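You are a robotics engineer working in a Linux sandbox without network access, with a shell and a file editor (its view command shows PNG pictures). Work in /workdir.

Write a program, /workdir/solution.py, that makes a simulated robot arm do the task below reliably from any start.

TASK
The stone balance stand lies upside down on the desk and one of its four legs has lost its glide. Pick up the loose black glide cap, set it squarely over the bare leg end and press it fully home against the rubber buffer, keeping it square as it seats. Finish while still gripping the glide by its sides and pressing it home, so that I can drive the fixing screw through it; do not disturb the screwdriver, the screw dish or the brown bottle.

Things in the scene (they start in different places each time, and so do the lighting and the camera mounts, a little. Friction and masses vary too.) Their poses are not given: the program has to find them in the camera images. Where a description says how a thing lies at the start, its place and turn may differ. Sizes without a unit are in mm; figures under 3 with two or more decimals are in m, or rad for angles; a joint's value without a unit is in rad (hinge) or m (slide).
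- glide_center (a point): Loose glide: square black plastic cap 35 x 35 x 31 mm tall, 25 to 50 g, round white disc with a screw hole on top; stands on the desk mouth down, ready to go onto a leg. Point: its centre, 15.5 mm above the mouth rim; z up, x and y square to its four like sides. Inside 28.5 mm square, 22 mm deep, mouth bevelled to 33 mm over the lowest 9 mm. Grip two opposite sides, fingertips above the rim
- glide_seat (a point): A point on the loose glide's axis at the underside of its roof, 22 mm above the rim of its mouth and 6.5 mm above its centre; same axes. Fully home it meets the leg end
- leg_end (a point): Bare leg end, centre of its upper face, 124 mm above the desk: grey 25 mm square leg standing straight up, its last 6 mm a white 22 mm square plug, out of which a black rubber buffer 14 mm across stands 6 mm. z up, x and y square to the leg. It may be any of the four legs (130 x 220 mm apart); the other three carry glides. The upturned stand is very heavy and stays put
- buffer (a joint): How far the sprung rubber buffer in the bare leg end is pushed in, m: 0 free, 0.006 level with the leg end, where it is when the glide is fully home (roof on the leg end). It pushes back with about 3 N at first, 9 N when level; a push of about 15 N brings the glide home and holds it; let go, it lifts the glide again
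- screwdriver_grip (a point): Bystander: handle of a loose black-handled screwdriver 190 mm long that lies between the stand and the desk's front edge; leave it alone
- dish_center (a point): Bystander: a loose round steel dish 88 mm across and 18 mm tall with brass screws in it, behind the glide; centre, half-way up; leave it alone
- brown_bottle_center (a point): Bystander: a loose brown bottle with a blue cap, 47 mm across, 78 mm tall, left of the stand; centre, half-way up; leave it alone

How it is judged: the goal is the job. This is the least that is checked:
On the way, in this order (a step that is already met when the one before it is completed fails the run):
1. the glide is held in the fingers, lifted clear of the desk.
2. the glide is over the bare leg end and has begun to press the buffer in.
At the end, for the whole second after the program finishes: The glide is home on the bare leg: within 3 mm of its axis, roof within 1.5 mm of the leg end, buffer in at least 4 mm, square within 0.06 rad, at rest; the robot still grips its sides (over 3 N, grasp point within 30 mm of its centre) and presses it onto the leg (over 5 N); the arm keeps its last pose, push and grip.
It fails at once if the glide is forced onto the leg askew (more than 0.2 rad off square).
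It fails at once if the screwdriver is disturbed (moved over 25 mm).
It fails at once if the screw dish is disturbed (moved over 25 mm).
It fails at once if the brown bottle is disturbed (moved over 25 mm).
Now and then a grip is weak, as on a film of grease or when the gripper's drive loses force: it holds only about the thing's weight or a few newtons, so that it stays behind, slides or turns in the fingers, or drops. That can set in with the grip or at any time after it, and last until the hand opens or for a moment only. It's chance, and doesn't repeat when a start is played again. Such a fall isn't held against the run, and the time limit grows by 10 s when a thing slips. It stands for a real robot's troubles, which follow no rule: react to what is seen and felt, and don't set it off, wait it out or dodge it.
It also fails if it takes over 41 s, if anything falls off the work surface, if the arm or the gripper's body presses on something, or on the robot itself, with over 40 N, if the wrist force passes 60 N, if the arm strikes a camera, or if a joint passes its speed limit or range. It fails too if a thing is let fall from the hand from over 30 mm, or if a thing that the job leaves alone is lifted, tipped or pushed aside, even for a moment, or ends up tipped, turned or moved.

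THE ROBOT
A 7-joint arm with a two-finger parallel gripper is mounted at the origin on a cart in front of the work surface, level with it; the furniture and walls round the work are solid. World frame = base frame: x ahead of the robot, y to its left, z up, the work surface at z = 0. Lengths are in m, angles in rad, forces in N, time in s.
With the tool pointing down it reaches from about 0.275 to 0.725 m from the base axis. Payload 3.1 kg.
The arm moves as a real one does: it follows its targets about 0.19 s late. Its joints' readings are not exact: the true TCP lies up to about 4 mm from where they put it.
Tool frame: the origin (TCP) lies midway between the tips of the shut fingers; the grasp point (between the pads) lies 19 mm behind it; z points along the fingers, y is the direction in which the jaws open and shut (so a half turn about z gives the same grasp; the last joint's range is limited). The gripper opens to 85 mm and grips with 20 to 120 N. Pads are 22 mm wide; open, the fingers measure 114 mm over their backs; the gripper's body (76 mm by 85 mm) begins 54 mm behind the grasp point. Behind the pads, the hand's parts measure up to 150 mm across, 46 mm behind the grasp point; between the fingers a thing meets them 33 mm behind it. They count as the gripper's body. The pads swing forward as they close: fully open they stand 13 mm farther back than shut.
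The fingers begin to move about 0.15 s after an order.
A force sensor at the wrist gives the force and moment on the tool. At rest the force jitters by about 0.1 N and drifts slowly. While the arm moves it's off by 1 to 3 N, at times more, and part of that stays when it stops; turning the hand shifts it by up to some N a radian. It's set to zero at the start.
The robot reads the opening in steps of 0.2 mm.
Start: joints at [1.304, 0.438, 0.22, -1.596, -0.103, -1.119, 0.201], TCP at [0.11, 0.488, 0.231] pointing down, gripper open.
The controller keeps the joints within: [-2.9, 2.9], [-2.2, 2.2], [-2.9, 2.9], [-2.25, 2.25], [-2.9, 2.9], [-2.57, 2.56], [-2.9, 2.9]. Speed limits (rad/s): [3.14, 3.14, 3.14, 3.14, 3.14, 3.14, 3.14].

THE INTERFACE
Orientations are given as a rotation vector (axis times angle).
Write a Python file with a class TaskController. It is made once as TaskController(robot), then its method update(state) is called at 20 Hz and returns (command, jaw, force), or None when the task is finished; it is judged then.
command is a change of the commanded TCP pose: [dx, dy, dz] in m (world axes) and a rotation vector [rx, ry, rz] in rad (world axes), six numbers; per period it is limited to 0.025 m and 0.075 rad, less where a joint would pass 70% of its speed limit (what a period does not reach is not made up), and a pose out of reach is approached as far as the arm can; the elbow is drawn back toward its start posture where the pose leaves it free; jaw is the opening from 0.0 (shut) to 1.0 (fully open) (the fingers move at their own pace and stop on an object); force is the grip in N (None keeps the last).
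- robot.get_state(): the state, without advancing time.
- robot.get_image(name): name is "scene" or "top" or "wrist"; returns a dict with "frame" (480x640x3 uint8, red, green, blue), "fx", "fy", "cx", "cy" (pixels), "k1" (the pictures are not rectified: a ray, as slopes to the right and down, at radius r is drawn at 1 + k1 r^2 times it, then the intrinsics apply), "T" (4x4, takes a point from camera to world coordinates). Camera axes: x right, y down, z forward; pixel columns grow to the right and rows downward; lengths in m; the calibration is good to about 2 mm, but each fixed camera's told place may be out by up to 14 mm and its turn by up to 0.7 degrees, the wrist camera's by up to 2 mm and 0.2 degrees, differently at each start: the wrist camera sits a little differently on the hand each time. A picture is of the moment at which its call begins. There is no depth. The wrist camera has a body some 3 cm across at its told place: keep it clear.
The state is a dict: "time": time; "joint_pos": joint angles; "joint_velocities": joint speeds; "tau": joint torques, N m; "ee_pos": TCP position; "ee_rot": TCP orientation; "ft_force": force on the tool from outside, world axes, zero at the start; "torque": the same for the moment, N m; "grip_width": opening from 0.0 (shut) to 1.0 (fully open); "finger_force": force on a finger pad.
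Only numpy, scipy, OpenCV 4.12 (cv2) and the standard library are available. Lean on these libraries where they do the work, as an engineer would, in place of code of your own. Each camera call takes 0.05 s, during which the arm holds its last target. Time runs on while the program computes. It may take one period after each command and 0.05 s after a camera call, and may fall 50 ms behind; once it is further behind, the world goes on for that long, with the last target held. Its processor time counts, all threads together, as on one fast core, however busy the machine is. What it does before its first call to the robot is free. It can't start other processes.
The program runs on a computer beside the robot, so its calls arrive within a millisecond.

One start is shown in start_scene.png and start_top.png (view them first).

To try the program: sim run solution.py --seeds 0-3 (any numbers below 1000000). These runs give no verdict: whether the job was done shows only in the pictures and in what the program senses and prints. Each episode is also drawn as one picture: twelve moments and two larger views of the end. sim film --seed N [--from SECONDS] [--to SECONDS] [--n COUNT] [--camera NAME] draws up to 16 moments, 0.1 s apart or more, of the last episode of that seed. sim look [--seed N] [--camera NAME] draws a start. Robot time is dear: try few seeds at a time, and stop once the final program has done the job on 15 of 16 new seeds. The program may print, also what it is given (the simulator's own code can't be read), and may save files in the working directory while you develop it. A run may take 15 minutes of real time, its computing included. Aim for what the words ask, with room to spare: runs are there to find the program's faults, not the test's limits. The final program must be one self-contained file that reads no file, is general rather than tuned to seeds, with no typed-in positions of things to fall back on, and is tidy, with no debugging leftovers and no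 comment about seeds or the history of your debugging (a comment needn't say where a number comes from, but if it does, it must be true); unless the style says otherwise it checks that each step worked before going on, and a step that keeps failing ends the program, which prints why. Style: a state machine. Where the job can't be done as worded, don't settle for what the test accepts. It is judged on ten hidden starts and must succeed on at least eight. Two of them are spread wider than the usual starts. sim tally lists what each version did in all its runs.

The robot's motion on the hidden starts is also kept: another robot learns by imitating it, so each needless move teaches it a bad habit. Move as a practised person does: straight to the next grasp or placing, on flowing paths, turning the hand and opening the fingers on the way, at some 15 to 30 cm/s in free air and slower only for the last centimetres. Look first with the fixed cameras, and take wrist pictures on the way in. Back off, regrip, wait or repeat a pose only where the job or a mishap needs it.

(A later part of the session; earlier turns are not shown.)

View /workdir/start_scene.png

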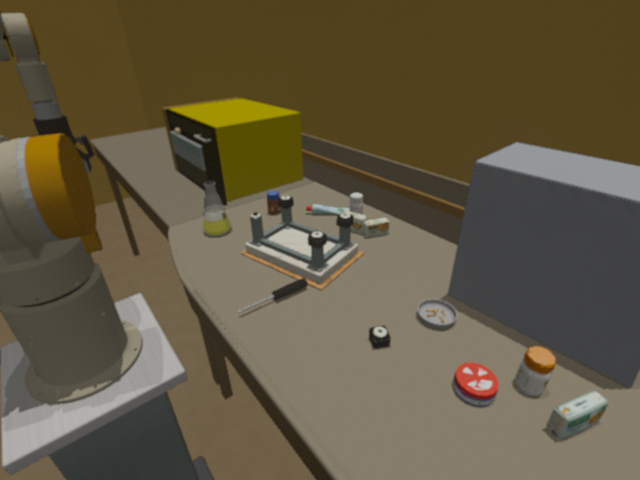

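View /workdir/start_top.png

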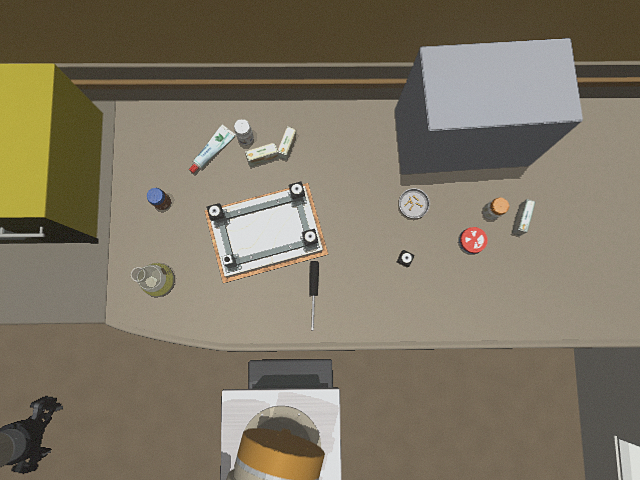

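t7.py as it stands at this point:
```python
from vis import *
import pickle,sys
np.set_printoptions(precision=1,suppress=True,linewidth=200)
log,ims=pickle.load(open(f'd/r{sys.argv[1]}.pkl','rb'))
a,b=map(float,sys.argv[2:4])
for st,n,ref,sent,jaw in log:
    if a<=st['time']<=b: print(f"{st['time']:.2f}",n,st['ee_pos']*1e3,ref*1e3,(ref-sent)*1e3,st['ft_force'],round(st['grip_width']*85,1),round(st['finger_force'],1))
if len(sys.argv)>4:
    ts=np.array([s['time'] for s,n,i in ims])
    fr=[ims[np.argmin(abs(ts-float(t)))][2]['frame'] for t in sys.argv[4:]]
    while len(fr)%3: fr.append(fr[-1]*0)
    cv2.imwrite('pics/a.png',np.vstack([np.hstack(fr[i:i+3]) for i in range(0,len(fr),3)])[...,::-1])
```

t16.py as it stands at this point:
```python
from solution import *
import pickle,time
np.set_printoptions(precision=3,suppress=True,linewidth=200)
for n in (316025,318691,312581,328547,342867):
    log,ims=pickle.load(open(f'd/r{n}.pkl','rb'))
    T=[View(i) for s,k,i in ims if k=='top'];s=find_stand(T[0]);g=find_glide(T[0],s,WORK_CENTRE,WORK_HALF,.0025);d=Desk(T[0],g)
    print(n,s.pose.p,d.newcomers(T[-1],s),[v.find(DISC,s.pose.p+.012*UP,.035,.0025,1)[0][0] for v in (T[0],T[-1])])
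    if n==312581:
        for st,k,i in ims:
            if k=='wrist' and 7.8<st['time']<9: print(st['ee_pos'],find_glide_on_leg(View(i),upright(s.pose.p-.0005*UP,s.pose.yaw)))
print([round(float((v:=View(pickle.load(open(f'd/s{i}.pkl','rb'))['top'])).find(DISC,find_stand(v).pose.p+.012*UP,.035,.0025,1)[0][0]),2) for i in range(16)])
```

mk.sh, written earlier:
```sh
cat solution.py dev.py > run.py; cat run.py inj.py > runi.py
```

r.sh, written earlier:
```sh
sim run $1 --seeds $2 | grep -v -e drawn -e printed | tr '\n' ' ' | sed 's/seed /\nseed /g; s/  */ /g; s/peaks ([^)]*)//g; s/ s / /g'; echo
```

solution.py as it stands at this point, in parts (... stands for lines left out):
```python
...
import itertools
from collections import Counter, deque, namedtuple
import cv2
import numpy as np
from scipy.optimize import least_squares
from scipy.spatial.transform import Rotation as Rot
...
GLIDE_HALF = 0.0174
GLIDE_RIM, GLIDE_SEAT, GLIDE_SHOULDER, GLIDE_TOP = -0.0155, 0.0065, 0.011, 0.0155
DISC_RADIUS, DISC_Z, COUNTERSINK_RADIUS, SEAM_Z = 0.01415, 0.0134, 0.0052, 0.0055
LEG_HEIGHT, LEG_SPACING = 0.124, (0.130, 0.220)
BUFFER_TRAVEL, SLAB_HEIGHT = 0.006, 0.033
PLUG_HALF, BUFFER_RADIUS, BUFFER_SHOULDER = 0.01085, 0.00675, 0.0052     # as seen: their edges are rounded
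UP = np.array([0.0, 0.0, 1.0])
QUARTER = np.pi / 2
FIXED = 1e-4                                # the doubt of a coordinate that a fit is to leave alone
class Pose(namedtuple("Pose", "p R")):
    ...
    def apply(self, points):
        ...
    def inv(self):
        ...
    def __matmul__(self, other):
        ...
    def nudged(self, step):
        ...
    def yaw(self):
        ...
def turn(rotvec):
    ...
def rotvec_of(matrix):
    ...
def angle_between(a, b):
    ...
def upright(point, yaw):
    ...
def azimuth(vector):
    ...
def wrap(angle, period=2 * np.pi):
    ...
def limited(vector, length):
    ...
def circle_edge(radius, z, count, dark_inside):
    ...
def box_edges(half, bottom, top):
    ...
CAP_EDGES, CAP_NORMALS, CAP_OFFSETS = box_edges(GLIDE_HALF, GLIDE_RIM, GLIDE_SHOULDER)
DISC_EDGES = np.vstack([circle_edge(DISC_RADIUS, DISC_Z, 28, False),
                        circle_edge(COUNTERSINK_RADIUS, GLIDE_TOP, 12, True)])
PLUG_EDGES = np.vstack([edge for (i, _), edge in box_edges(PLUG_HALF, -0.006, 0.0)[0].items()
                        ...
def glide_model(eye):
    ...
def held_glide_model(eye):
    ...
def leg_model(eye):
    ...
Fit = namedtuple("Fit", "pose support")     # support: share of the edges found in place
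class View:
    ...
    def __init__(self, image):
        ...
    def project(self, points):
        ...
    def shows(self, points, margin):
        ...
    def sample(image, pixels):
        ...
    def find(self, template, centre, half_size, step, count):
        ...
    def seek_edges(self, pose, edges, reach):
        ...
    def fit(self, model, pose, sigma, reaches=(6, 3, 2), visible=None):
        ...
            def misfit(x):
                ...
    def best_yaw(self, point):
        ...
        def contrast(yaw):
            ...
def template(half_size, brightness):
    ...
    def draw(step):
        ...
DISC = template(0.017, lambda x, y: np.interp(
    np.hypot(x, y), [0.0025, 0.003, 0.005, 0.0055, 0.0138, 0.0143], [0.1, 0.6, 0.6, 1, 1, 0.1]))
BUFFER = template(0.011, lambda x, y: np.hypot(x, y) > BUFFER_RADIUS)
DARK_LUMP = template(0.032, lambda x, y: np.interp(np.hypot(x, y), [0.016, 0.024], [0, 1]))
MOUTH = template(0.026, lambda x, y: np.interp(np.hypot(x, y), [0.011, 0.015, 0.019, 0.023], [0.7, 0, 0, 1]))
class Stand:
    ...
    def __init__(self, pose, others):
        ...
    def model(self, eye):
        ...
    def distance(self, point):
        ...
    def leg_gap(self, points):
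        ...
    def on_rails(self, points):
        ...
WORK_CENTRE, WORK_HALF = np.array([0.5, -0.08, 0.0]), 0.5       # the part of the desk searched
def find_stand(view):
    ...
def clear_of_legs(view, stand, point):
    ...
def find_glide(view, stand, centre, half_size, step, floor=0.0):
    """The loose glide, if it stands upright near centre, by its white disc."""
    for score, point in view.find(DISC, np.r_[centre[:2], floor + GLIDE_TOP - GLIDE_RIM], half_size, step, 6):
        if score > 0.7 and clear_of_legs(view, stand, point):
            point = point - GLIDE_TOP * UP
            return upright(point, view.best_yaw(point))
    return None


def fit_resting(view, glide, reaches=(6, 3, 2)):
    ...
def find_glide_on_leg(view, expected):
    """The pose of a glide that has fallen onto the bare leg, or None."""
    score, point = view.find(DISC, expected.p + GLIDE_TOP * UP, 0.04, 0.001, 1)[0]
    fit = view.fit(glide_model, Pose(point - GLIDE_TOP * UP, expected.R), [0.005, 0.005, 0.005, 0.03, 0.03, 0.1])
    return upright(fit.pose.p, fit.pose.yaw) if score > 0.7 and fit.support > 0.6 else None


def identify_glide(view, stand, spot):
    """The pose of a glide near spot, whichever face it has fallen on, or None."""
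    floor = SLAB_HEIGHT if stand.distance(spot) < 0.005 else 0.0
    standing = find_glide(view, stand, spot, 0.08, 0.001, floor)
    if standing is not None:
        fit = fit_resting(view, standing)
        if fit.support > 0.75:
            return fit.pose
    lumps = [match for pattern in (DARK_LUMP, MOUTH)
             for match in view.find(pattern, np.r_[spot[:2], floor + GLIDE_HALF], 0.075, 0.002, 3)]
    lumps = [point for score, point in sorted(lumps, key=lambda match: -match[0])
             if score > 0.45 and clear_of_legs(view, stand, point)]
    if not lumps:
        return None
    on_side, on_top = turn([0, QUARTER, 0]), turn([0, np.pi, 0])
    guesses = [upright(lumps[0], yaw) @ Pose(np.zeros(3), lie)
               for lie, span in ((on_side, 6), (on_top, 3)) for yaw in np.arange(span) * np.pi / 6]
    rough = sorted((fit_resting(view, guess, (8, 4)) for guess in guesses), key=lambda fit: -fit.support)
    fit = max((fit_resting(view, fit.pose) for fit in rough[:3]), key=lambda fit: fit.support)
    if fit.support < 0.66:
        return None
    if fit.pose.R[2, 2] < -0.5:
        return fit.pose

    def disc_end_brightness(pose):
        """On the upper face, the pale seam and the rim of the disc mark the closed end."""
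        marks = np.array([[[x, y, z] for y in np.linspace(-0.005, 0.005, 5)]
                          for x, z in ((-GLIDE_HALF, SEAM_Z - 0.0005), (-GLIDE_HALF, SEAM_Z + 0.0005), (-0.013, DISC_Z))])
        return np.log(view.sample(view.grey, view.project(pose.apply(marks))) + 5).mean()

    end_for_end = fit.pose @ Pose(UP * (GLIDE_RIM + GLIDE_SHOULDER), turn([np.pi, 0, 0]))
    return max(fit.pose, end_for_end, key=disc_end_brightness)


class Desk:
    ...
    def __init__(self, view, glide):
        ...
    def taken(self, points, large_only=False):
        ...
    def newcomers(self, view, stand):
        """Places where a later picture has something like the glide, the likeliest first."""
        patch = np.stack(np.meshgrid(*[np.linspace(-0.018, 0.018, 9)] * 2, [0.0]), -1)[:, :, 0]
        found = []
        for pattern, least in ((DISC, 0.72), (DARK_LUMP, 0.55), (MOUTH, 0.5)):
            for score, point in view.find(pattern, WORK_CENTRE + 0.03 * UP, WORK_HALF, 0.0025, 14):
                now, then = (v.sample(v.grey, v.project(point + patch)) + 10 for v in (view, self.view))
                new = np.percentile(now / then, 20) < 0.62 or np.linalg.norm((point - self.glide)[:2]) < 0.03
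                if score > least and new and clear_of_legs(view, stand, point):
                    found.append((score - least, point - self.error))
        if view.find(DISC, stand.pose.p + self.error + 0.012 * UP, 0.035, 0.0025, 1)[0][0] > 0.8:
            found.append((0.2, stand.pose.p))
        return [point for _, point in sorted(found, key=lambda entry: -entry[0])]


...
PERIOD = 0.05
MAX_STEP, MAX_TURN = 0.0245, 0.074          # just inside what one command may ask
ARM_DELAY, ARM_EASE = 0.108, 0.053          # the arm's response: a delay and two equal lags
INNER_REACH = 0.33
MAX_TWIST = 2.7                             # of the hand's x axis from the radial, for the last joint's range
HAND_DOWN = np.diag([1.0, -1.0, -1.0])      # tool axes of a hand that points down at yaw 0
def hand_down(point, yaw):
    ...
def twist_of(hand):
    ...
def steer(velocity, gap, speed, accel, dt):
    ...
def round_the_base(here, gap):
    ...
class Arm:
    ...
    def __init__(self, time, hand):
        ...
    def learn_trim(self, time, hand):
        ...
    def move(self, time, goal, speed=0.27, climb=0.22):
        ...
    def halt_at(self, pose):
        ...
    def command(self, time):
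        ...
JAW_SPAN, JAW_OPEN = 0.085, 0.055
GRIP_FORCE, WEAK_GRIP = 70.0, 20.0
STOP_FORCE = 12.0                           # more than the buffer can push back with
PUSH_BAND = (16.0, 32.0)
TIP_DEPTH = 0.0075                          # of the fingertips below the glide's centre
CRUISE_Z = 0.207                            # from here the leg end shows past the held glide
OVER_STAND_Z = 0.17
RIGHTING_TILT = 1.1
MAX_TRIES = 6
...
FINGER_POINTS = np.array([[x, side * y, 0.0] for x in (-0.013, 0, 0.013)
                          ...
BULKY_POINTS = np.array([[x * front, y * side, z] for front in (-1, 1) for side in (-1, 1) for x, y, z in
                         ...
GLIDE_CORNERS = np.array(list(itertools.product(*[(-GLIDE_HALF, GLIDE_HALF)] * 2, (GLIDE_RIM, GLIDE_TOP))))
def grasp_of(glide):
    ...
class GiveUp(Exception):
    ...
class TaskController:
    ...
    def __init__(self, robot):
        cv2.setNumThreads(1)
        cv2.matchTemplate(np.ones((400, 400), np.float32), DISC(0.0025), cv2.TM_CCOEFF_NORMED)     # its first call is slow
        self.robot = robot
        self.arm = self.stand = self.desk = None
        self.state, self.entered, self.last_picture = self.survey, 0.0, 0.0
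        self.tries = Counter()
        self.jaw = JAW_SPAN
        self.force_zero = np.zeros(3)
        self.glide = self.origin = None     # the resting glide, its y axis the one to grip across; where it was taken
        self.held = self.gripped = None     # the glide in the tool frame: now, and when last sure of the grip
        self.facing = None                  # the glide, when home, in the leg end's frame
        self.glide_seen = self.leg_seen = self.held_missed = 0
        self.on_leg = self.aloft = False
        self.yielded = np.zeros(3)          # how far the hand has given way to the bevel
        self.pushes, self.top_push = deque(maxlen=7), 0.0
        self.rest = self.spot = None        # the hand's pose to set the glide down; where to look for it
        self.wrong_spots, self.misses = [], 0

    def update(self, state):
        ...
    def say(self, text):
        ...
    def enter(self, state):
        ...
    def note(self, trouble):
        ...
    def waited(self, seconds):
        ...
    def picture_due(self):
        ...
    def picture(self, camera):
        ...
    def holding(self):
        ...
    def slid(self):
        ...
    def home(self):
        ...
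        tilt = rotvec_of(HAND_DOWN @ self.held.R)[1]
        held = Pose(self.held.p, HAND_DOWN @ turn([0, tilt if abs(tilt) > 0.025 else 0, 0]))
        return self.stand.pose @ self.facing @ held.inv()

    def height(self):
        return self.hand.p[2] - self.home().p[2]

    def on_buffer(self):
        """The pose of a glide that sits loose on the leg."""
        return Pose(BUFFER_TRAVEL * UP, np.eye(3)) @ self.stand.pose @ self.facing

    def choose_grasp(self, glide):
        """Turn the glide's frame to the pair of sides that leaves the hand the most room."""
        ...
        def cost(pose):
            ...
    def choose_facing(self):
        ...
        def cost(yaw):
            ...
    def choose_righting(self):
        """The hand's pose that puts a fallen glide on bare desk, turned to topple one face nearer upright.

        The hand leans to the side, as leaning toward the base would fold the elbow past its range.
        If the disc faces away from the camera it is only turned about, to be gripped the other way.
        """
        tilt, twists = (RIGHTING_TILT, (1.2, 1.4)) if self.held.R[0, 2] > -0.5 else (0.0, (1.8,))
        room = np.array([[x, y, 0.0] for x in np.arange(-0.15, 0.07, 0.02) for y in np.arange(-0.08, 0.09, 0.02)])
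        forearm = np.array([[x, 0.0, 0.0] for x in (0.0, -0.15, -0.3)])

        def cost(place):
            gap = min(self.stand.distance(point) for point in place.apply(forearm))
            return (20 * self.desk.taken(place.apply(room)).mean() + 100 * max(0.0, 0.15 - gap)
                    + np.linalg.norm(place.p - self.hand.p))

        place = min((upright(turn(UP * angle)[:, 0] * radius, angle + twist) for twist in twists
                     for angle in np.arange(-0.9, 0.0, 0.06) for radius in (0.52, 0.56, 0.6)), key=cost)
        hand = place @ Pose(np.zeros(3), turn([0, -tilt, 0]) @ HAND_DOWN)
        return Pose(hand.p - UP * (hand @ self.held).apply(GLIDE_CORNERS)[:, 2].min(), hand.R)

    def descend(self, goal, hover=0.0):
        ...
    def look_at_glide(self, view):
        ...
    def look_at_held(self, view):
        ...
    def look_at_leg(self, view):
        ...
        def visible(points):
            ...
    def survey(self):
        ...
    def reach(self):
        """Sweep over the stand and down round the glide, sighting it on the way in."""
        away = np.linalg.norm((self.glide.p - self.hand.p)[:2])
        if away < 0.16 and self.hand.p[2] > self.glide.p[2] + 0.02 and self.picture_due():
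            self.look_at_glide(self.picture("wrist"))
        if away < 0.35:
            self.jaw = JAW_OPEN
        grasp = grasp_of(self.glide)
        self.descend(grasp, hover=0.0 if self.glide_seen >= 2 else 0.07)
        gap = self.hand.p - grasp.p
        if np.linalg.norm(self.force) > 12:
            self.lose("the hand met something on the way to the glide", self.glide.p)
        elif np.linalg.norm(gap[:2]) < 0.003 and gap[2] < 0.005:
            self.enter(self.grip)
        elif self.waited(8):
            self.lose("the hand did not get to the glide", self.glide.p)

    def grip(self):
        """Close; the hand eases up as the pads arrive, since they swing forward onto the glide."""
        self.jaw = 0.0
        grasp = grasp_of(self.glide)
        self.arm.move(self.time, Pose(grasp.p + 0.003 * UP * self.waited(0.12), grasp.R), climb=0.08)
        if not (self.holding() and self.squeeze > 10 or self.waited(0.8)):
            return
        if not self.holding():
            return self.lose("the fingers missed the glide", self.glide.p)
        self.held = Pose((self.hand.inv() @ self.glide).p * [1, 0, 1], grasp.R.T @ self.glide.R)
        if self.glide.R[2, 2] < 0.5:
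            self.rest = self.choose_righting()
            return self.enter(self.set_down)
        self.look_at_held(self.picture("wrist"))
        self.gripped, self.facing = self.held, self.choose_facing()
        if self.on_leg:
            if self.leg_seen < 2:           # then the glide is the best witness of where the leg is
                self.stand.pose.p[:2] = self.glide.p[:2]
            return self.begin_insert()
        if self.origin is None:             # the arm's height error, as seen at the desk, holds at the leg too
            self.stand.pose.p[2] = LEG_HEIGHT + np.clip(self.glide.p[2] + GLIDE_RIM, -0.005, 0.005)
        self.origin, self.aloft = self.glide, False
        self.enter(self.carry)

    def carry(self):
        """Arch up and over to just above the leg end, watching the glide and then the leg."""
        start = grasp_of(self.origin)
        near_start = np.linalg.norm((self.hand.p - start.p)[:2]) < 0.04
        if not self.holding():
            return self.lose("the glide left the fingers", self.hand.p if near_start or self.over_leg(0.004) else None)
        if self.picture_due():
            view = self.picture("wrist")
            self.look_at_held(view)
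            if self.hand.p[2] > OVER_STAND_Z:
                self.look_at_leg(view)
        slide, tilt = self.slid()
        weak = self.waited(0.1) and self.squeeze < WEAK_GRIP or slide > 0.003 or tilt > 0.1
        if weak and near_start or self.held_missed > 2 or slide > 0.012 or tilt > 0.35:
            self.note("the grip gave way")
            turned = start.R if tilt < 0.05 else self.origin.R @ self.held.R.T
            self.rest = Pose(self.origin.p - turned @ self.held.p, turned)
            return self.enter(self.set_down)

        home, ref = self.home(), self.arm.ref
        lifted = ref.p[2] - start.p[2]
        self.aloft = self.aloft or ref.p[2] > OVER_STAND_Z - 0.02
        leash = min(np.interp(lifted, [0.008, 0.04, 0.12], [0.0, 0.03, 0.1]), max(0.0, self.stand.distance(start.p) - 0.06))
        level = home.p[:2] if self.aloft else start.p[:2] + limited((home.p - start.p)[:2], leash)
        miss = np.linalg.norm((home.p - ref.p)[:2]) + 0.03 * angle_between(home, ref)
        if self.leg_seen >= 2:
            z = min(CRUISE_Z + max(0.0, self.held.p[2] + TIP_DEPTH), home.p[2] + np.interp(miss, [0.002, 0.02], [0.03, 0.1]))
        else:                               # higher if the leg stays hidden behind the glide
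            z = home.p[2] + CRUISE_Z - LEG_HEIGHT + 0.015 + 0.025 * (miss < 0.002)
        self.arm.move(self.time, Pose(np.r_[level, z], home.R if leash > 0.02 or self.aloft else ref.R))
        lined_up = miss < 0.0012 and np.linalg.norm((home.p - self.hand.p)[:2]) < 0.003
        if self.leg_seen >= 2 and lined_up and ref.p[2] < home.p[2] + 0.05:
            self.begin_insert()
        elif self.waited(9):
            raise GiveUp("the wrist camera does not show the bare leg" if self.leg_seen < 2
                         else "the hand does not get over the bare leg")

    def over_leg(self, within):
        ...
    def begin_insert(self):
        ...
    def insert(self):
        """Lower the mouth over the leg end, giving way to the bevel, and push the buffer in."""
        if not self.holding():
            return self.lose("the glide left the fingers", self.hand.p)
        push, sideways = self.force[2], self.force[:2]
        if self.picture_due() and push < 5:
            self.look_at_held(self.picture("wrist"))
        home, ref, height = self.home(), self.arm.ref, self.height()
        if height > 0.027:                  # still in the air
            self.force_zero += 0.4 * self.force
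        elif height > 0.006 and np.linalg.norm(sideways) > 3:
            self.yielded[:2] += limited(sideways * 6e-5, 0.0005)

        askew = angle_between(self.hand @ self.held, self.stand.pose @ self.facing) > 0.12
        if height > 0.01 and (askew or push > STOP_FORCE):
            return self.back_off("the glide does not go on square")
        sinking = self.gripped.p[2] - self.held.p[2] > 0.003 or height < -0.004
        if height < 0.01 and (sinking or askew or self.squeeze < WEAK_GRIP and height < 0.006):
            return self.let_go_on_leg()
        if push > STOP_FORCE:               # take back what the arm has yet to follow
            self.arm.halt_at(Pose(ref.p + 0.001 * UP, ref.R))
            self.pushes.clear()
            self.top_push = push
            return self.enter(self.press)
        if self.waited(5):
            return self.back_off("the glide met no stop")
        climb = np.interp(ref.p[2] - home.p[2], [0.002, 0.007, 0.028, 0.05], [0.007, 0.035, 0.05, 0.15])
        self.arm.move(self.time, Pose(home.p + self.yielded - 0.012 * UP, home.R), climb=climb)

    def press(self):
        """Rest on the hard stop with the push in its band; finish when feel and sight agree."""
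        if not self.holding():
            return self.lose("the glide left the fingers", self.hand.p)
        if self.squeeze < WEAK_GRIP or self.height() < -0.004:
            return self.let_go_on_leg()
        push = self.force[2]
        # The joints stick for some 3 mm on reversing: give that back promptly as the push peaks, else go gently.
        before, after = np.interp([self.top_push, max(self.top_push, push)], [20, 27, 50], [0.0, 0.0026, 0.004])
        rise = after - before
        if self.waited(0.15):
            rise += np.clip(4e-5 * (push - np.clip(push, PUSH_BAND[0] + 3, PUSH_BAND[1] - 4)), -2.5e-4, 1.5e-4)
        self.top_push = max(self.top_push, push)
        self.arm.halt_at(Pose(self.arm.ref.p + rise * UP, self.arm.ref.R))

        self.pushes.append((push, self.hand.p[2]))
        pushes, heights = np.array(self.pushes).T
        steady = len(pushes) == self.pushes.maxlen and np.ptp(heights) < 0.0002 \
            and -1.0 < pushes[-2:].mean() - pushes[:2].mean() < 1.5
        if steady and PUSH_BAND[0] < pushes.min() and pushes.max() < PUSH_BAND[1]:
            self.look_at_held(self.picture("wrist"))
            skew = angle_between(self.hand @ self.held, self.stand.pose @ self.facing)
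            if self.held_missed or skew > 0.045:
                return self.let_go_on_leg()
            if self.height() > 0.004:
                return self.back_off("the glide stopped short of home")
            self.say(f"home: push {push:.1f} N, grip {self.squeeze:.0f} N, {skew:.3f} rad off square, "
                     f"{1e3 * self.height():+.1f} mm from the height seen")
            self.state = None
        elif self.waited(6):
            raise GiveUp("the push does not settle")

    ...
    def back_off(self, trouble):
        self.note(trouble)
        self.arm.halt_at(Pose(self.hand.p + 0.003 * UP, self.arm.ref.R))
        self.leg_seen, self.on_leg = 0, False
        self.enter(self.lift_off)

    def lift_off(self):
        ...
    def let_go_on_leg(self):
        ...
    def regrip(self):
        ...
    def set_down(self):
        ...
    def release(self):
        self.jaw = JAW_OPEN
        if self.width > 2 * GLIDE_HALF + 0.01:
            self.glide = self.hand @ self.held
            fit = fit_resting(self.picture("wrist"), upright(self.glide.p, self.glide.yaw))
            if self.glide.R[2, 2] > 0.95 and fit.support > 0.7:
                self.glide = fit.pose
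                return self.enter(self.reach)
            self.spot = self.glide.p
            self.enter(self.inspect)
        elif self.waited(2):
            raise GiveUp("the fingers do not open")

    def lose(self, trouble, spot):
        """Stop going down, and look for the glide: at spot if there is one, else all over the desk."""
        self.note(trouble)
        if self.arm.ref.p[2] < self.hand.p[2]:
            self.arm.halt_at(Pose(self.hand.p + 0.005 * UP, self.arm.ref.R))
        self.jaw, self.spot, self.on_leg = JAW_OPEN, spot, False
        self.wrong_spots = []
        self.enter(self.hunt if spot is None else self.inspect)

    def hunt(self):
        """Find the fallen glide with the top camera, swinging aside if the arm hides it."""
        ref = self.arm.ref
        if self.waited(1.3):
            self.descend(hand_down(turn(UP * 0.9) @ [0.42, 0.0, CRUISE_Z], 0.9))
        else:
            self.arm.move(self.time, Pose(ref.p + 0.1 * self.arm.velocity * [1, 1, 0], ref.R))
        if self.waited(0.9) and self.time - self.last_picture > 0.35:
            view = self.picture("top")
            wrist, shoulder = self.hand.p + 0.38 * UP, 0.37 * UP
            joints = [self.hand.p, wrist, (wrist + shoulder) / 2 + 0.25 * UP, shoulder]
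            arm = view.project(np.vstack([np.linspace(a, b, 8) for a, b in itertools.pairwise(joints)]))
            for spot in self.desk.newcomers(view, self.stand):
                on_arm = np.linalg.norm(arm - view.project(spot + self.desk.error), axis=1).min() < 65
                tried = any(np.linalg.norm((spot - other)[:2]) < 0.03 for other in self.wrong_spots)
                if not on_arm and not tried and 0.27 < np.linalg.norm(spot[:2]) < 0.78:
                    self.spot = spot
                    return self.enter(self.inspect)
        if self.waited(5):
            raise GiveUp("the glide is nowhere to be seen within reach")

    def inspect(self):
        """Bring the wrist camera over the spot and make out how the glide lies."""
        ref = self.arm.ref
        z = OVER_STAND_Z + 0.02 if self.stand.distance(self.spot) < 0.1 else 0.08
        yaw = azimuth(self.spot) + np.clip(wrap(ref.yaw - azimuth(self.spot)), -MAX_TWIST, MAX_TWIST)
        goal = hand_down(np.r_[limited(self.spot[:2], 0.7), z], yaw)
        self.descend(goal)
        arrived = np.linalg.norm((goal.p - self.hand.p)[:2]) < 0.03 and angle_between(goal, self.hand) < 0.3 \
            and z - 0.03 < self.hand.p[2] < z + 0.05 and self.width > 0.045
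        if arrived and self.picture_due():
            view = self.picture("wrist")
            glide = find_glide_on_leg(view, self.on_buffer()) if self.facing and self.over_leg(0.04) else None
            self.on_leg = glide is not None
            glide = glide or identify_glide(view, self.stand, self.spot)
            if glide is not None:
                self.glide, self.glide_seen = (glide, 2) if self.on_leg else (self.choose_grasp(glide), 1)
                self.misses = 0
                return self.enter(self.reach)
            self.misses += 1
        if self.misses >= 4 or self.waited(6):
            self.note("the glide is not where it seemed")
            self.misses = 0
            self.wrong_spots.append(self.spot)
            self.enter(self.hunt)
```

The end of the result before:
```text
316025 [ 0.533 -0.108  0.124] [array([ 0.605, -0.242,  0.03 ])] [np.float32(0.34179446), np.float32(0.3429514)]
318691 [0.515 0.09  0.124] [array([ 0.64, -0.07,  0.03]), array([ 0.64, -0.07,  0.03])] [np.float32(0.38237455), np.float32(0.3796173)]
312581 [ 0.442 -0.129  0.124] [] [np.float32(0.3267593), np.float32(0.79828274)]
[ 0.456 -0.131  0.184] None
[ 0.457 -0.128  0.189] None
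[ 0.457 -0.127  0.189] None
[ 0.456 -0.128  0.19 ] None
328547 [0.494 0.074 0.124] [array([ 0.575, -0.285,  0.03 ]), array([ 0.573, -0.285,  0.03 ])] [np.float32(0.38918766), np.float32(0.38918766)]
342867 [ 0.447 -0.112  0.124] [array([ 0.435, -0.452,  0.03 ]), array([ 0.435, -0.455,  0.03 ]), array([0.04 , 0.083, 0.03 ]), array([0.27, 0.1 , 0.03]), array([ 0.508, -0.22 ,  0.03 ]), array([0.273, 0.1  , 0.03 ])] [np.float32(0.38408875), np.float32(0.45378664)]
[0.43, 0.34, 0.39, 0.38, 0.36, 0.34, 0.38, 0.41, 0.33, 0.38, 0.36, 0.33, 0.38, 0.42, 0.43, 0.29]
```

```bash
cd /workdir; python3 t7.py 312581 0 0 7.5 8.2 8.8
```

View /workdir/pics/a.png

```text
0.00 reach [109.3 486.7 227.4] [109.3 486.7 227.4] [0. 0. 0.] [0. 0. 0.] 84.9 0.0
```

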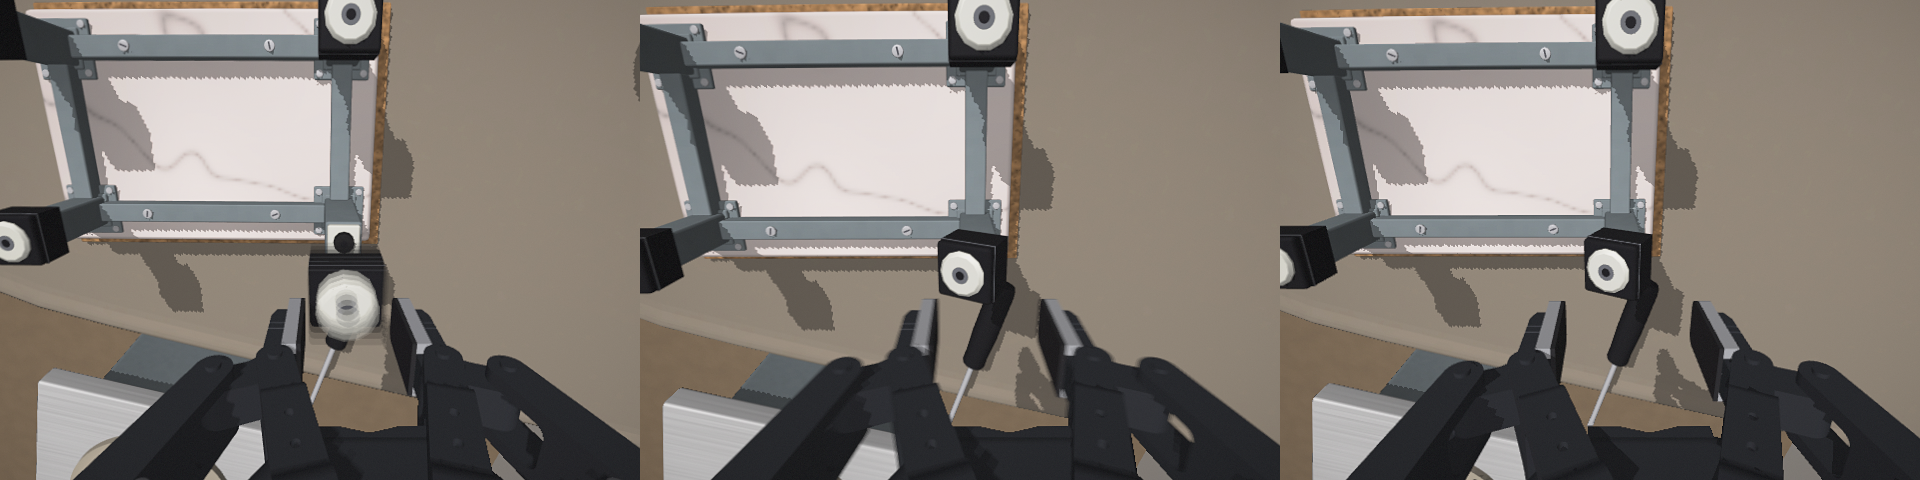

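```bash
cd /workdir; python3 - <<'E'
s=open('solution.py').read()
def rep(a,b):
    global s
    assert a in s,a
    s=s.replace(a,b)
a=s.index('    """The pose of a glide that has fallen onto the bare leg');b=s.index("def identify_glide")
s=s[:a]+'''    """Where to grip a glide that has fallen onto the bare leg, perhaps askew; None if there is none."""
    score, point = view.find(DISC, expected.p + GLIDE_TOP * UP, 0.045, 0.001, 1)[0]
    if score < 0.6:
        return None
    guesses = [Pose(point, expected.R @ turn([x, y, 0])) @ upright(-GLIDE_TOP * UP, 0.0)
               for x, y in ((0, 0), (0.3, 0), (-0.3, 0), (0, 0.3), (0, -0.3))]
    fit = max((view.fit(glide_model, guess, [0.005, 0.005, 0.005, 0.2, 0.2, 0.2], (8, 4, 2)) for guess in guesses),
              key=lambda entry: entry.support)
    return Pose(fit.pose.p, expected.R) if fit.support > 0.6 else None


'''+s[b:]
rep('''            if self.leg_seen < 2:           # then the glide is the best witness of where the leg is
                self.stand.pose.p[:2] = self.glide.p[:2]
            return self.begin_insert()
''','''            square = not self.held_missed and self.skew() < 0.08 and self.leg_seen >= 2
            return self.begin_insert() if square else self.back_off("the glide does not sit square")
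''')
rep('''    def on_buffer(self):''','''    def skew(self):
        return angle_between(self.hand @ self.held, self.stand.pose @ self.facing)

    def on_buffer(self):''')
rep("askew = angle_between(self.hand @ self.held, self.stand.pose @ self.facing) > 0.12","askew = self.skew() > 0.12")
rep("            skew = angle_between(self.hand @ self.held, self.stand.pose @ self.facing)\n","")
rep("or skew > 0.045","or self.skew() > 0.045");rep("{skew:.3f}","{self.skew():.3f}")
rep("0.0025, 1)[0][0] > 0.8:","0.0025, 1)[0][0] > 0.65:")
rep("self.leg_seen, self.on_leg = 0, False","self.leg_seen, self.on_leg, self.aloft = 0, False, True")
rep("if away < 0.16 and self.hand","if away < 0.16 and not self.on_leg and self.hand")
open('solution.py','w').write(s)
E
python3 t16.py | sed -n 3,14p;  sh mk.sh;  sh r.sh runi.py 5,9,11
```

```text
312581 [ 0.442 -0.129  0.124] [array([ 0.442, -0.129,  0.124])] [np.float32(0.3267593), np.float32(0.79828274)]
[ 0.456 -0.131  0.184] Pose(p=array([ 0.452, -0.128,  0.122]), R=array([[-0.965,  0.262,  0.   ],
       [-0.262, -0.965,  0.   ],
       [ 0.   ,  0.   ,  1.   ]]))
[ 0.457 -0.128  0.189] Pose(p=array([ 0.452, -0.128,  0.122]), R=array([[-0.965,  0.262,  0.   ],
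       [-0.262, -0.965,  0.   ],
       [ 0.   ,  0.   ,  1.   ]]))
[ 0.457 -0.127  0.189] Pose(p=array([ 0.452, -0.128,  0.122]), R=array([[-0.965,  0.262,  0.   ],
       [-0.262, -0.965,  0.   ],
       [ 0.   ,  0.   ,  1.   ]]))
[ 0.456 -0.128  0.19 ] Pose(p=array([ 0.452, -0.128,  0.122]), R=array([[-0.965,  0.262,  0.   ],
       [-0.262, -0.965,  0.   ],

seed 5: ran (18.21 s, 0.56 of it while the program computed) : {'wrist_N': 8.16, 'joint_speed': 0.3} 0.05 reach 4.95 grip 5.35 carry 5.60 the grip gave way 5.60 set_down 6.60 release 6.95 reach 7.00 grip 7.40 carry INJECT [ 0.5417 -0.3242 0.1417] 8.90 the glide left the fingers 8.90 hunt 9.85 inspect 13.15 the glide is not where it seemed 13.15 hunt 14.12 inspect 16.62 stopped: the glide lies where the hand cannot take it maxF {'reach': 4, 'grip': 1, 'carry': 13, 'set_down': 2, 'release': 1, 'hunt': 2, 'inspect': 4} held [ 0.3715 0.2906 -6.9855] q [-0.7 0.2 -0.2 -2. -0.3 -1.3 -0.9] [ 1.3 1.1 0.3 -1.1 0.1 -0.6 1.1] log 316025 
seed 9: ran (11.83 s, 0.23 of it while the program computed) : {'wrist_N': 9.44, 'joint_speed': 0.26} 0.05 reach 5.00 grip 5.40 carry INJECT [0.5284 0.0055 0.206 ] 8.16 the glide left the fingers 8.16 hunt 9.16 inspect 10.36 stopped: the glide lies where the hand cannot take it maxF {'reach': 4, 'grip': 1, 'carry': 12, 'hunt': 4, 'inspect': 3} held [ 0.8316 0.6195 -9.8031] q [-0.6 0.3 -0.2 -2. -0.4 -1.3 -0.9] [ 1.3 1.2 0.4 -0.8 0.1 -0.9 0.5] log 318691 
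seed 11: ran (28.76 s, 0.31 of it while the program computed) : {'wrist_N': 35.94, 'joint_speed': 0.28} 0.05 reach 4.95 grip 5.35 carry INJECT [ 0.4392 -0.1319 0.2051] 7.80 the glide left the fingers 7.80 inspect 8.30 reach 9.30 grip 10.15 the fingers missed the glide 10.15 inspect 10.80 reach 11.86 grip 12.66 the fingers missed the glide 12.66 inspect 13.31 reach 14.40 grip 15.25 the fingers missed the glide 15.25 inspect 15.90 reach 16.96 grip 17.36 the glide does not sit square 17.36 lift_off 17.86 carry 17.96 the grip gave way 17.96 set_down 19.91 release 20.26 inspect 20.86 reach 21.86 grip 22.26 carry 24.76 insert 25.91 press 27.46 home: push 27.8 N, grip 73 N, 0.009 rad off square, +1.3 mm from the height seen maxF {'reach': 4, 'grip': 6, 'carry': 24, 'inspect': 3, 'lift_off': 8, 'set_down': 4, 'release': 40, 'insert': 9, 'press': 29, 'done': 28} held [ 0.3683 0.3376 -8.2904] q [-0.7 0.3 -0.3 -2. -0.2 -1.1 -0.6] [ 1.3 0.9 0.3 -1.6 0.1 -0.6 0.7] log 312581 3 run
```

```bash
cd /workdir; python3 t7.py 312581 19.3 20.6; python3 t7.py 316025 0 0 9.8 12.5 13.1 14.1 16.5 17
```

View /workdir/pics/a.png

```text
19.31 set_down [ 394.8 -318.9   90.8] [ 392.3 -326.8   48.4] [ 1.5 -0.6  5.6] [ 0.8 -0.2  0.7] 38.6 63.6
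19.36 set_down [ 393.7 -322.2   82.5] [ 392.1 -327.4   40.5] [ 1.3 -1.   5.6] [-0.9 -0.9 -0. ] 38.6 63.6
19.41 set_down [ 393.2 -324.7   74. ] [ 392.  -327.8   33.7] [ 1.3 -1.4  5.7] [-1.4  0.3 -0.3] 38.6 63.6
19.46 set_down [ 392.8 -326.5   65.3] [ 391.9 -328.    28. ] [ 1.3 -1.7  5.7] [-1.4  0.2 -0.7] 38.6 63.6
19.51 set_down [ 392.3 -327.6   56.6] [ 391.9 -328.2   23.4] [ 1.3 -2.   5.7] [-1.1 -0.4 -1.3] 38.6 63.6
19.56 set_down [ 391.9 -328.2   48.4] [ 391.8 -328.2   19.8] [ 1.2 -2.1  5.8] [-0.8 -0.5 -0.3] 38.6 63.6
19.61 set_down [ 391.6 -328.4   41. ] [ 391.8 -328.3   17. ] [ 1.1 -2.2  5.9] [-0.3 -0.4  0.2] 38.6 63.6
19.66 set_down [ 391.6 -328.5   34.5] [ 391.8 -328.3   15. ] [ 1.1 -2.2  6. ] [ 0.2 -0.9 -0.2] 38.6 63.6
19.71 set_down [ 391.7 -328.    28.6] [ 391.8 -328.3   13.6] [ 1.  -2.1  6. ] [-0.4 -0.2 -0.9] 38.6 63.6
19.76 set_down [ 391.6 -327.2   23.6] [ 391.8 -328.3   12.7] [ 1.  -1.8  6. ] [ 0.7  0.3 -1.3] 38.6 63.6
19.81 set_down [ 391.5 -326.8   19.7] [ 391.8 -328.3   12.1] [ 1.  -1.4  5.8] [ 0.7  0.1 -1.4] 38.6 63.6
19.86 set_down [ 391.4 -326.6   16.8] [ 391.8 -328.3   11.8] [ 0.9 -1.1  5.7] [-0.8 -0.2 -1.5] 38.6 63.6
19.91 release [ 391.7 -326.6   14.9] [ 391.8 -328.3   13.9] [ 0.9 -1.1  5.7] [-0.   2.4 21.1] 38.6 65.8
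19.96 release [ 391.8 -326.8   14.6] [ 391.8 -328.3   13.9] [ 0.9 -1.1  5.7] [-2.8  6.6 30.2] 38.6 65.7
20.01 release [ 391.8 -326.9   14.4] [ 391.8 -328.3   13.9] [ 0.9 -1.1  5.7] [-3.1  9.1 38.8] 38.6 66.0
20.06 release [ 392.  -327.4   14.5] [ 391.8 -328.3   13.9] [ 0.9 -1.1  5.7] [-3.8  5.4 34.2] 38.6 65.9
20.11 release [ 392.1 -327.7   14.5] [ 391.8 -328.3   13.9] [ 0.9 -1.1  5.7] [-3.7  5.8 34.2] 38.6 65.9
20.16 release [ 392.9 -327.5   13.5] [ 391.8 -328.3   13.9] [ 1.2 -0.9  5.7] [0.9 0.  0. ] 44.5 0.0
20.21 inspect [ 392.5 -326.5   12.5] [ 391.8 -328.3   13.9] [ 1.3 -0.4  5.4] [-0.6  0.9 -0.4] 51.8 0.0
20.31 inspect [ 392.6 -326.7   12.7] [ 392.1 -327.7   15.2] [ 1.5 -0.1  5.1] [-0.2  0.   0.1] 55.0 0.0
20.36 inspect [ 392.1 -326.6   12.3] [ 392.4 -327.2   18.8] [1.4 0.1 4.8] [-0.3  0.3 -0.1] 55.0 0.0
20.41 inspect [ 392.1 -326.9   12.6] [ 392.5 -326.9   24.7] [1.4 0.3 4.7] [ 0.2 -0.5  0.6] 55.0 0.0
20.46 inspect [ 392.  -326.9   12.4] [ 392.6 -326.8   32.8] [1.4 0.4 4.5] [ 0.1  0.2 -0. ] 55.0 0.0
20.51 inspect [ 391.9 -326.4   12.3] [ 392.7 -326.7   42. ] [1.3 0.6 4.3] [ 0.2 -0.2 -0.9] 55.0 0.0
20.56 inspect [ 391.1 -325.4   14.2] [ 392.7 -326.6   50.1] [1.  1.  4.2] [-0.4  0.8 -2.1] 55.0 0.0
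0.00 reach [109.3 486.7 227.4] [109.3 486.7 227.4] [0. 0. 0.] [0. 0. 0.] 84.9 0.0
```

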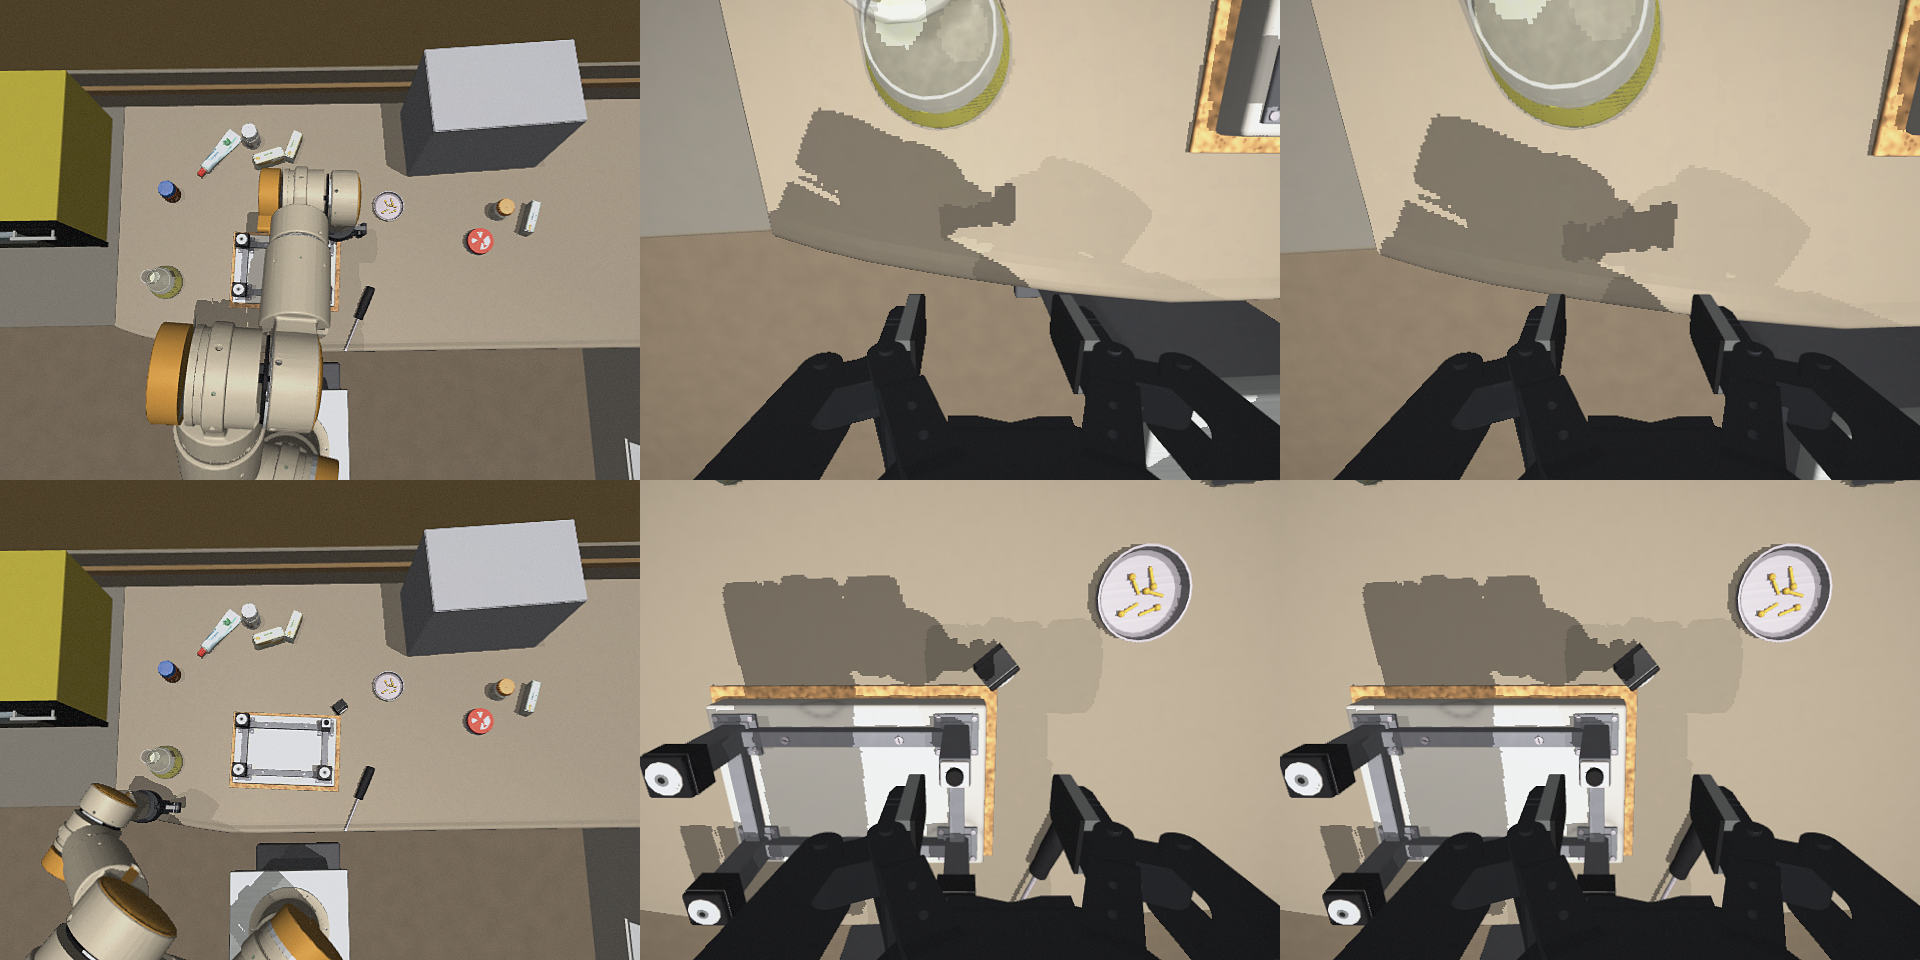

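```bash
cd /workdir; python3 - <<'E'
s=open('solution.py').read()
def rep(a,b):
    global s
    assert a in s,a
    s=s.replace(a,b)
rep('''        hand = place @ Pose(np.zeros(3), turn([0, -tilt, 0]) @ HAND_DOWN)
        return Pose(hand.p - UP * (hand @ self.held).apply(GLIDE_CORNERS)[:, 2].min(), hand.R)
''','''        return self.touching_down(place @ Pose(np.zeros(3), turn([0, -tilt, 0]) @ HAND_DOWN), 0.0)

    def touching_down(self, hand, floor):
        """That pose of the hand, at the height where the held glide meets a floor."""
        return Pose(hand.p + UP * (floor - (hand @ self.held).apply(GLIDE_CORNERS)[:, 2].min()), hand.R)
''')
rep('''            turned = start.R if tilt < 0.05 else self.origin.R @ self.held.R.T
            self.rest = Pose(self.origin.p - turned @ self.held.p, turned)
''','''            self.rest = self.touching_down(start, self.origin.p[2] + GLIDE_RIM)
''')
rep("        z = OVER_STAND_Z + 0.02 if self.stand.distance(self.spot) < 0.1 else 0.08\n","""        in_the_open = self.stand.distance(self.spot) > 0.1 and not self.spots_tried
        z = 0.08 if in_the_open else OVER_STAND_Z + 0.02
""")
s=s.replace("wrong_spots","spots_tried")
rep("""                    self.spot = spot
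""","""                    self.spot = spot
                    self.spots_tried.append(spot)
""")
rep("            self.spots_tried.append(self.spot)\n","")
rep("            self.spot = self.glide.p\n","            self.spot, self.spots_tried = self.glide.p, []\n")
rep("and 0.27 < np.linalg.norm(spot[:2]) < 0.78:","and 0.27 < np.linalg.norm(spot[:2]) < 0.78 \\\n                        and np.linalg.norm((spot - self.lost_at)[:2]) < 0.4:")
rep("        self.spots_tried = []\n        self.enter(self.hunt if","        self.lost_at, self.spots_tried = self.hand.p, []\n        self.enter(self.hunt if")
rep("self.spot, self.spots_tried = self.glide.p, []","self.spot, self.lost_at, self.spots_tried = self.glide.p, self.glide.p, []")
rep("        self.spots_tried, self.misses = [], 0\n","        self.lost_at, self.spots_tried, self.misses = None, [], 0\n")
rep("if score > 0.7 and clear_of_legs","if score > 0.66 and clear_of_legs")
open('solution.py','w').write(s)
E
cat solution.py > sv.py; cat >> sv.py <<'E'
_B=TaskController
class TaskController(_B):
    def say(s,t): pass
    def update(s,st):
        super().update(st); v=s.desk.view; h=grasp_of(s.glide); e=s.stand.pose
        sc=[round(float(a),2) for a,p in v.find(DISC,np.r_[WORK_CENTRE[:2],.031],.5,.0025,6) if clear_of_legs(v,s.stand,p)][:2]
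        print('leg',e.p[:2].round(2),'r%.3f'%np.hypot(*e.p[:2]),'yaw%.2f'%wrap(e.yaw,np.pi),'g',h.p[:2].round(2),'r%.3f'%np.hypot(*h.p[:2]),'gap%.3f'%s.stand.distance(h.p),'tw%.2f'%twist_of(h),'fing%.2f'%s.desk.taken(h.apply(FINGER_POINTS)).mean(),sc)
E
sh r.sh sv.py 100-139 | sed 's/: ran.*}//'
```

```text

seed 100 leg [0.67 0.09] r0.671 yaw-0.27 g [ 0.48 -0.31] r0.571 gap0.217 tw0.84 fing0.00 [0.89, 0.64] 
seed 101 leg [ 0.5 -0.17] r0.527 yaw0.21 g [ 0.58 -0.25] r0.631 gap0.100 tw0.02 fing0.00 [0.87, 0.64] 
seed 102 leg [0.46 0.14] r0.478 yaw-0.12 g [ 0.42 -0.48] r0.634 gap0.399 tw0.98 fing0.00 [0.93, 0.64] 
seed 103 leg [0.49 0.1 ] r0.500 yaw0.22 g [ 0.44 -0.43] r0.621 gap0.328 tw0.64 fing0.00 [0.85, 0.73] 
seed 104 leg [ 0.42 -0.1 ] r0.433 yaw-0.22 g [ 0.46 -0.3 ] r0.546 gap0.185 tw0.72 fing0.00 [0.94, 0.78] 
seed 105 leg [ 0.65 -0.03] r0.651 yaw-0.07 g [ 0.48 -0.47] r0.670 gap0.444 tw1.03 fing0.00 [0.9, 0.81] 
seed 106 leg [0.48 0.08] r0.482 yaw-0.03 g [ 0.48 -0.37] r0.602 gap0.228 tw0.27 fing0.00 [0.89, 0.64] 
seed 107 leg [0.56 0.03] r0.561 yaw0.14 g [ 0.44 -0.41] r0.605 gap0.206 tw1.14 fing0.00 [0.86, 0.61] 
seed 108 leg [ 0.52 -0.08] r0.526 yaw0.03 g [ 0.52 -0.35] r0.627 gap0.269 tw1.51 fing0.00 [0.89, 0.65] 
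seed 109 leg [0.65 0.18] r0.679 yaw-0.10 g [ 0.54 -0.38] r0.665 gap0.355 tw1.66 fing0.00 [0.87, 0.84] 
seed 110 leg [0.6 0.21] r0.638 yaw0.00 g [ 0.57 -0.3 ] r0.642 gap0.291 tw0.36 fing0.00 [0.93, 0.65] 
seed 111 leg [0.44 0.02] r0.443 yaw0.20 g [ 0.45 -0.4 ] r0.600 gap0.207 tw1.38 fing0.00 [0.91, 0.64] 
seed 112 leg [ 0.61 -0.07] r0.616 yaw-0.29 g [ 0.58 -0.25] r0.638 gap0.189 tw0.28 fing0.00 [0.94, 0.66] 
seed 113 leg [ 0.62 -0.12] r0.633 yaw0.00 g [ 0.42 -0.38] r0.568 gap0.272 tw1.40 fing0.00 [0.86, 0.78] 
seed 114 leg [0.43 0.09] r0.440 yaw0.12 g [ 0.36 -0.37] r0.520 gap0.261 tw1.59 fing0.00 [0.81, 0.68] 
seed 115 leg [ 0.58 -0.06] r0.581 yaw0.19 g [ 0.51 -0.44] r0.675 gap0.393 tw0.98 fing0.00 [0.86, 0.82] 
seed 116 leg [0.66 0.15] r0.674 yaw0.26 g [ 0.38 -0.33] r0.505 gap0.317 tw0.20 fing0.00 [0.9, 0.72] 
seed 117 leg [0.42 0.13] r0.437 yaw-0.09 g [ 0.58 -0.25] r0.636 gap0.160 tw0.28 fing0.00 [0.94, 0.63] 
seed 118 leg [0.44 0.14] r0.457 yaw-0.18 g [ 0.59 -0.38] r0.701 gap0.290 tw1.36 fing0.00 [0.88, 0.66] 
seed 119 leg [ 0.48 -0.15] r0.505 yaw-0.22 g [0.44 0.36] r0.569 gap0.305 tw2.47 fing0.29 [0.86, 0.83] 
seed 120 leg [ 0.47 -0.03] r0.468 yaw0.09 g [ 0.52 -0.39] r0.653 gap0.145 tw1.55 fing0.00 [0.86, 0.72] 
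seed 121 leg [ 0.57 -0.16] r0.589 yaw0.04 g [ 0.52 -0.29] r0.592 gap0.130 tw1.04 fing0.00 [0.9, 0.66] 
seed 122 leg [ 0.51 -0.09] r0.521 yaw-0.18 g [ 0.42 -0.4 ] r0.582 gap0.327 tw1.15 fing0.00 [0.92, 0.68] 
seed 123 leg [ 0.46 -0.15] r0.487 yaw-0.12 g [ 0.5 -0.42] r0.657 gap0.265 tw1.62 fing0.00 [0.92, 0.65] 
seed 124 leg [ 0.46 -0.03] r0.457 yaw0.14 g [ 0.44 -0.46] r0.637 gap0.434 tw0.69 fing0.00 [0.95, 0.8] 
seed 125 leg [0.36 0.19] r0.412 yaw-0.04 g [ 0.4 -0.34] r0.529 gap0.312 tw1.49 fing0.00 [0.83, 0.82] 
seed 126 leg [ 0.51 -0.11] r0.523 yaw0.29 g [ 0.5 -0.41] r0.649 gap0.293 tw0.68 fing0.00 [0.95, 0.66] 
seed 127 leg [ 0.46 -0.02] r0.457 yaw-0.25 g [ 0.41 -0.32] r0.519 gap0.301 tw0.79 fing0.00 [0.9, 0.81] 
seed 128 leg [ 0.66 -0.06] r0.666 yaw-0.16 g [ 0.54 -0.41] r0.682 gap0.370 tw0.26 fing0.00 [0.88, 0.64] 
seed 129 leg [0.63 0.11] r0.634 yaw0.25 g [ 0.55 -0.45] r0.712 gap0.313 tw1.21 fing0.00 [0.84, 0.64] 
seed 130 leg [ 0.55 -0.24] r0.602 yaw0.19 g [ 0.46 -0.44] r0.638 gap0.230 tw0.90 fing0.00 [0.92, 0.67] 
seed 131 leg [0.51 0.2 ] r0.549 yaw0.03 g [ 0.44 -0.31] r0.540 gap0.304 tw1.66 fing0.00 [0.89, 0.62] 
seed 132 leg [ 0.52 -0.12] r0.536 yaw0.23 g [ 0.52 -0.39] r0.652 gap0.268 tw0.77 fing0.00 [0.92, 0.64] 
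seed 133 leg [0.46 0.12] r0.480 yaw0.04 g [ 0.39 -0.34] r0.514 gap0.249 tw0.45 fing0.00 [0.9, 0.65] 
seed 134 leg [ 0.47 -0.02] r0.466 yaw0.17 g [ 0.38 -0.36] r0.520 gap0.177 tw1.03 fing0.00 [0.94, 0.65] 
seed 135 leg [0.62 0.17] r0.639 yaw0.30 g [ 0.5 -0.25] r0.553 gap0.177 tw1.12 fing0.00 [0.89, 0.67] 
seed 136 leg [0.66 0.17] r0.683 yaw0.26 g [ 0.57 -0.36] r0.669 gap0.280 tw0.30 fing0.00 [0.93, 0.76] 
seed 137 leg [ 0.45 -0.12] r0.470 yaw0.07 g [ 0.56 -0.23] r0.604 gap0.117 tw1.05 fing0.00 [0.83, 0.61] 
seed 138 leg [0.49 0.12] r0.503 yaw0.27 g [ 0.52 -0.27] r0.592 gap0.181 tw0.74 fing0.00 [0.92, 0.73] 
seed 139 leg [0.63 0.02] r0.632 yaw-0.25 g [ 0.42 -0.4 ] r0.582 gap0.237 tw0.75 fing0.00 [0.94, 0.67] 40 run
```

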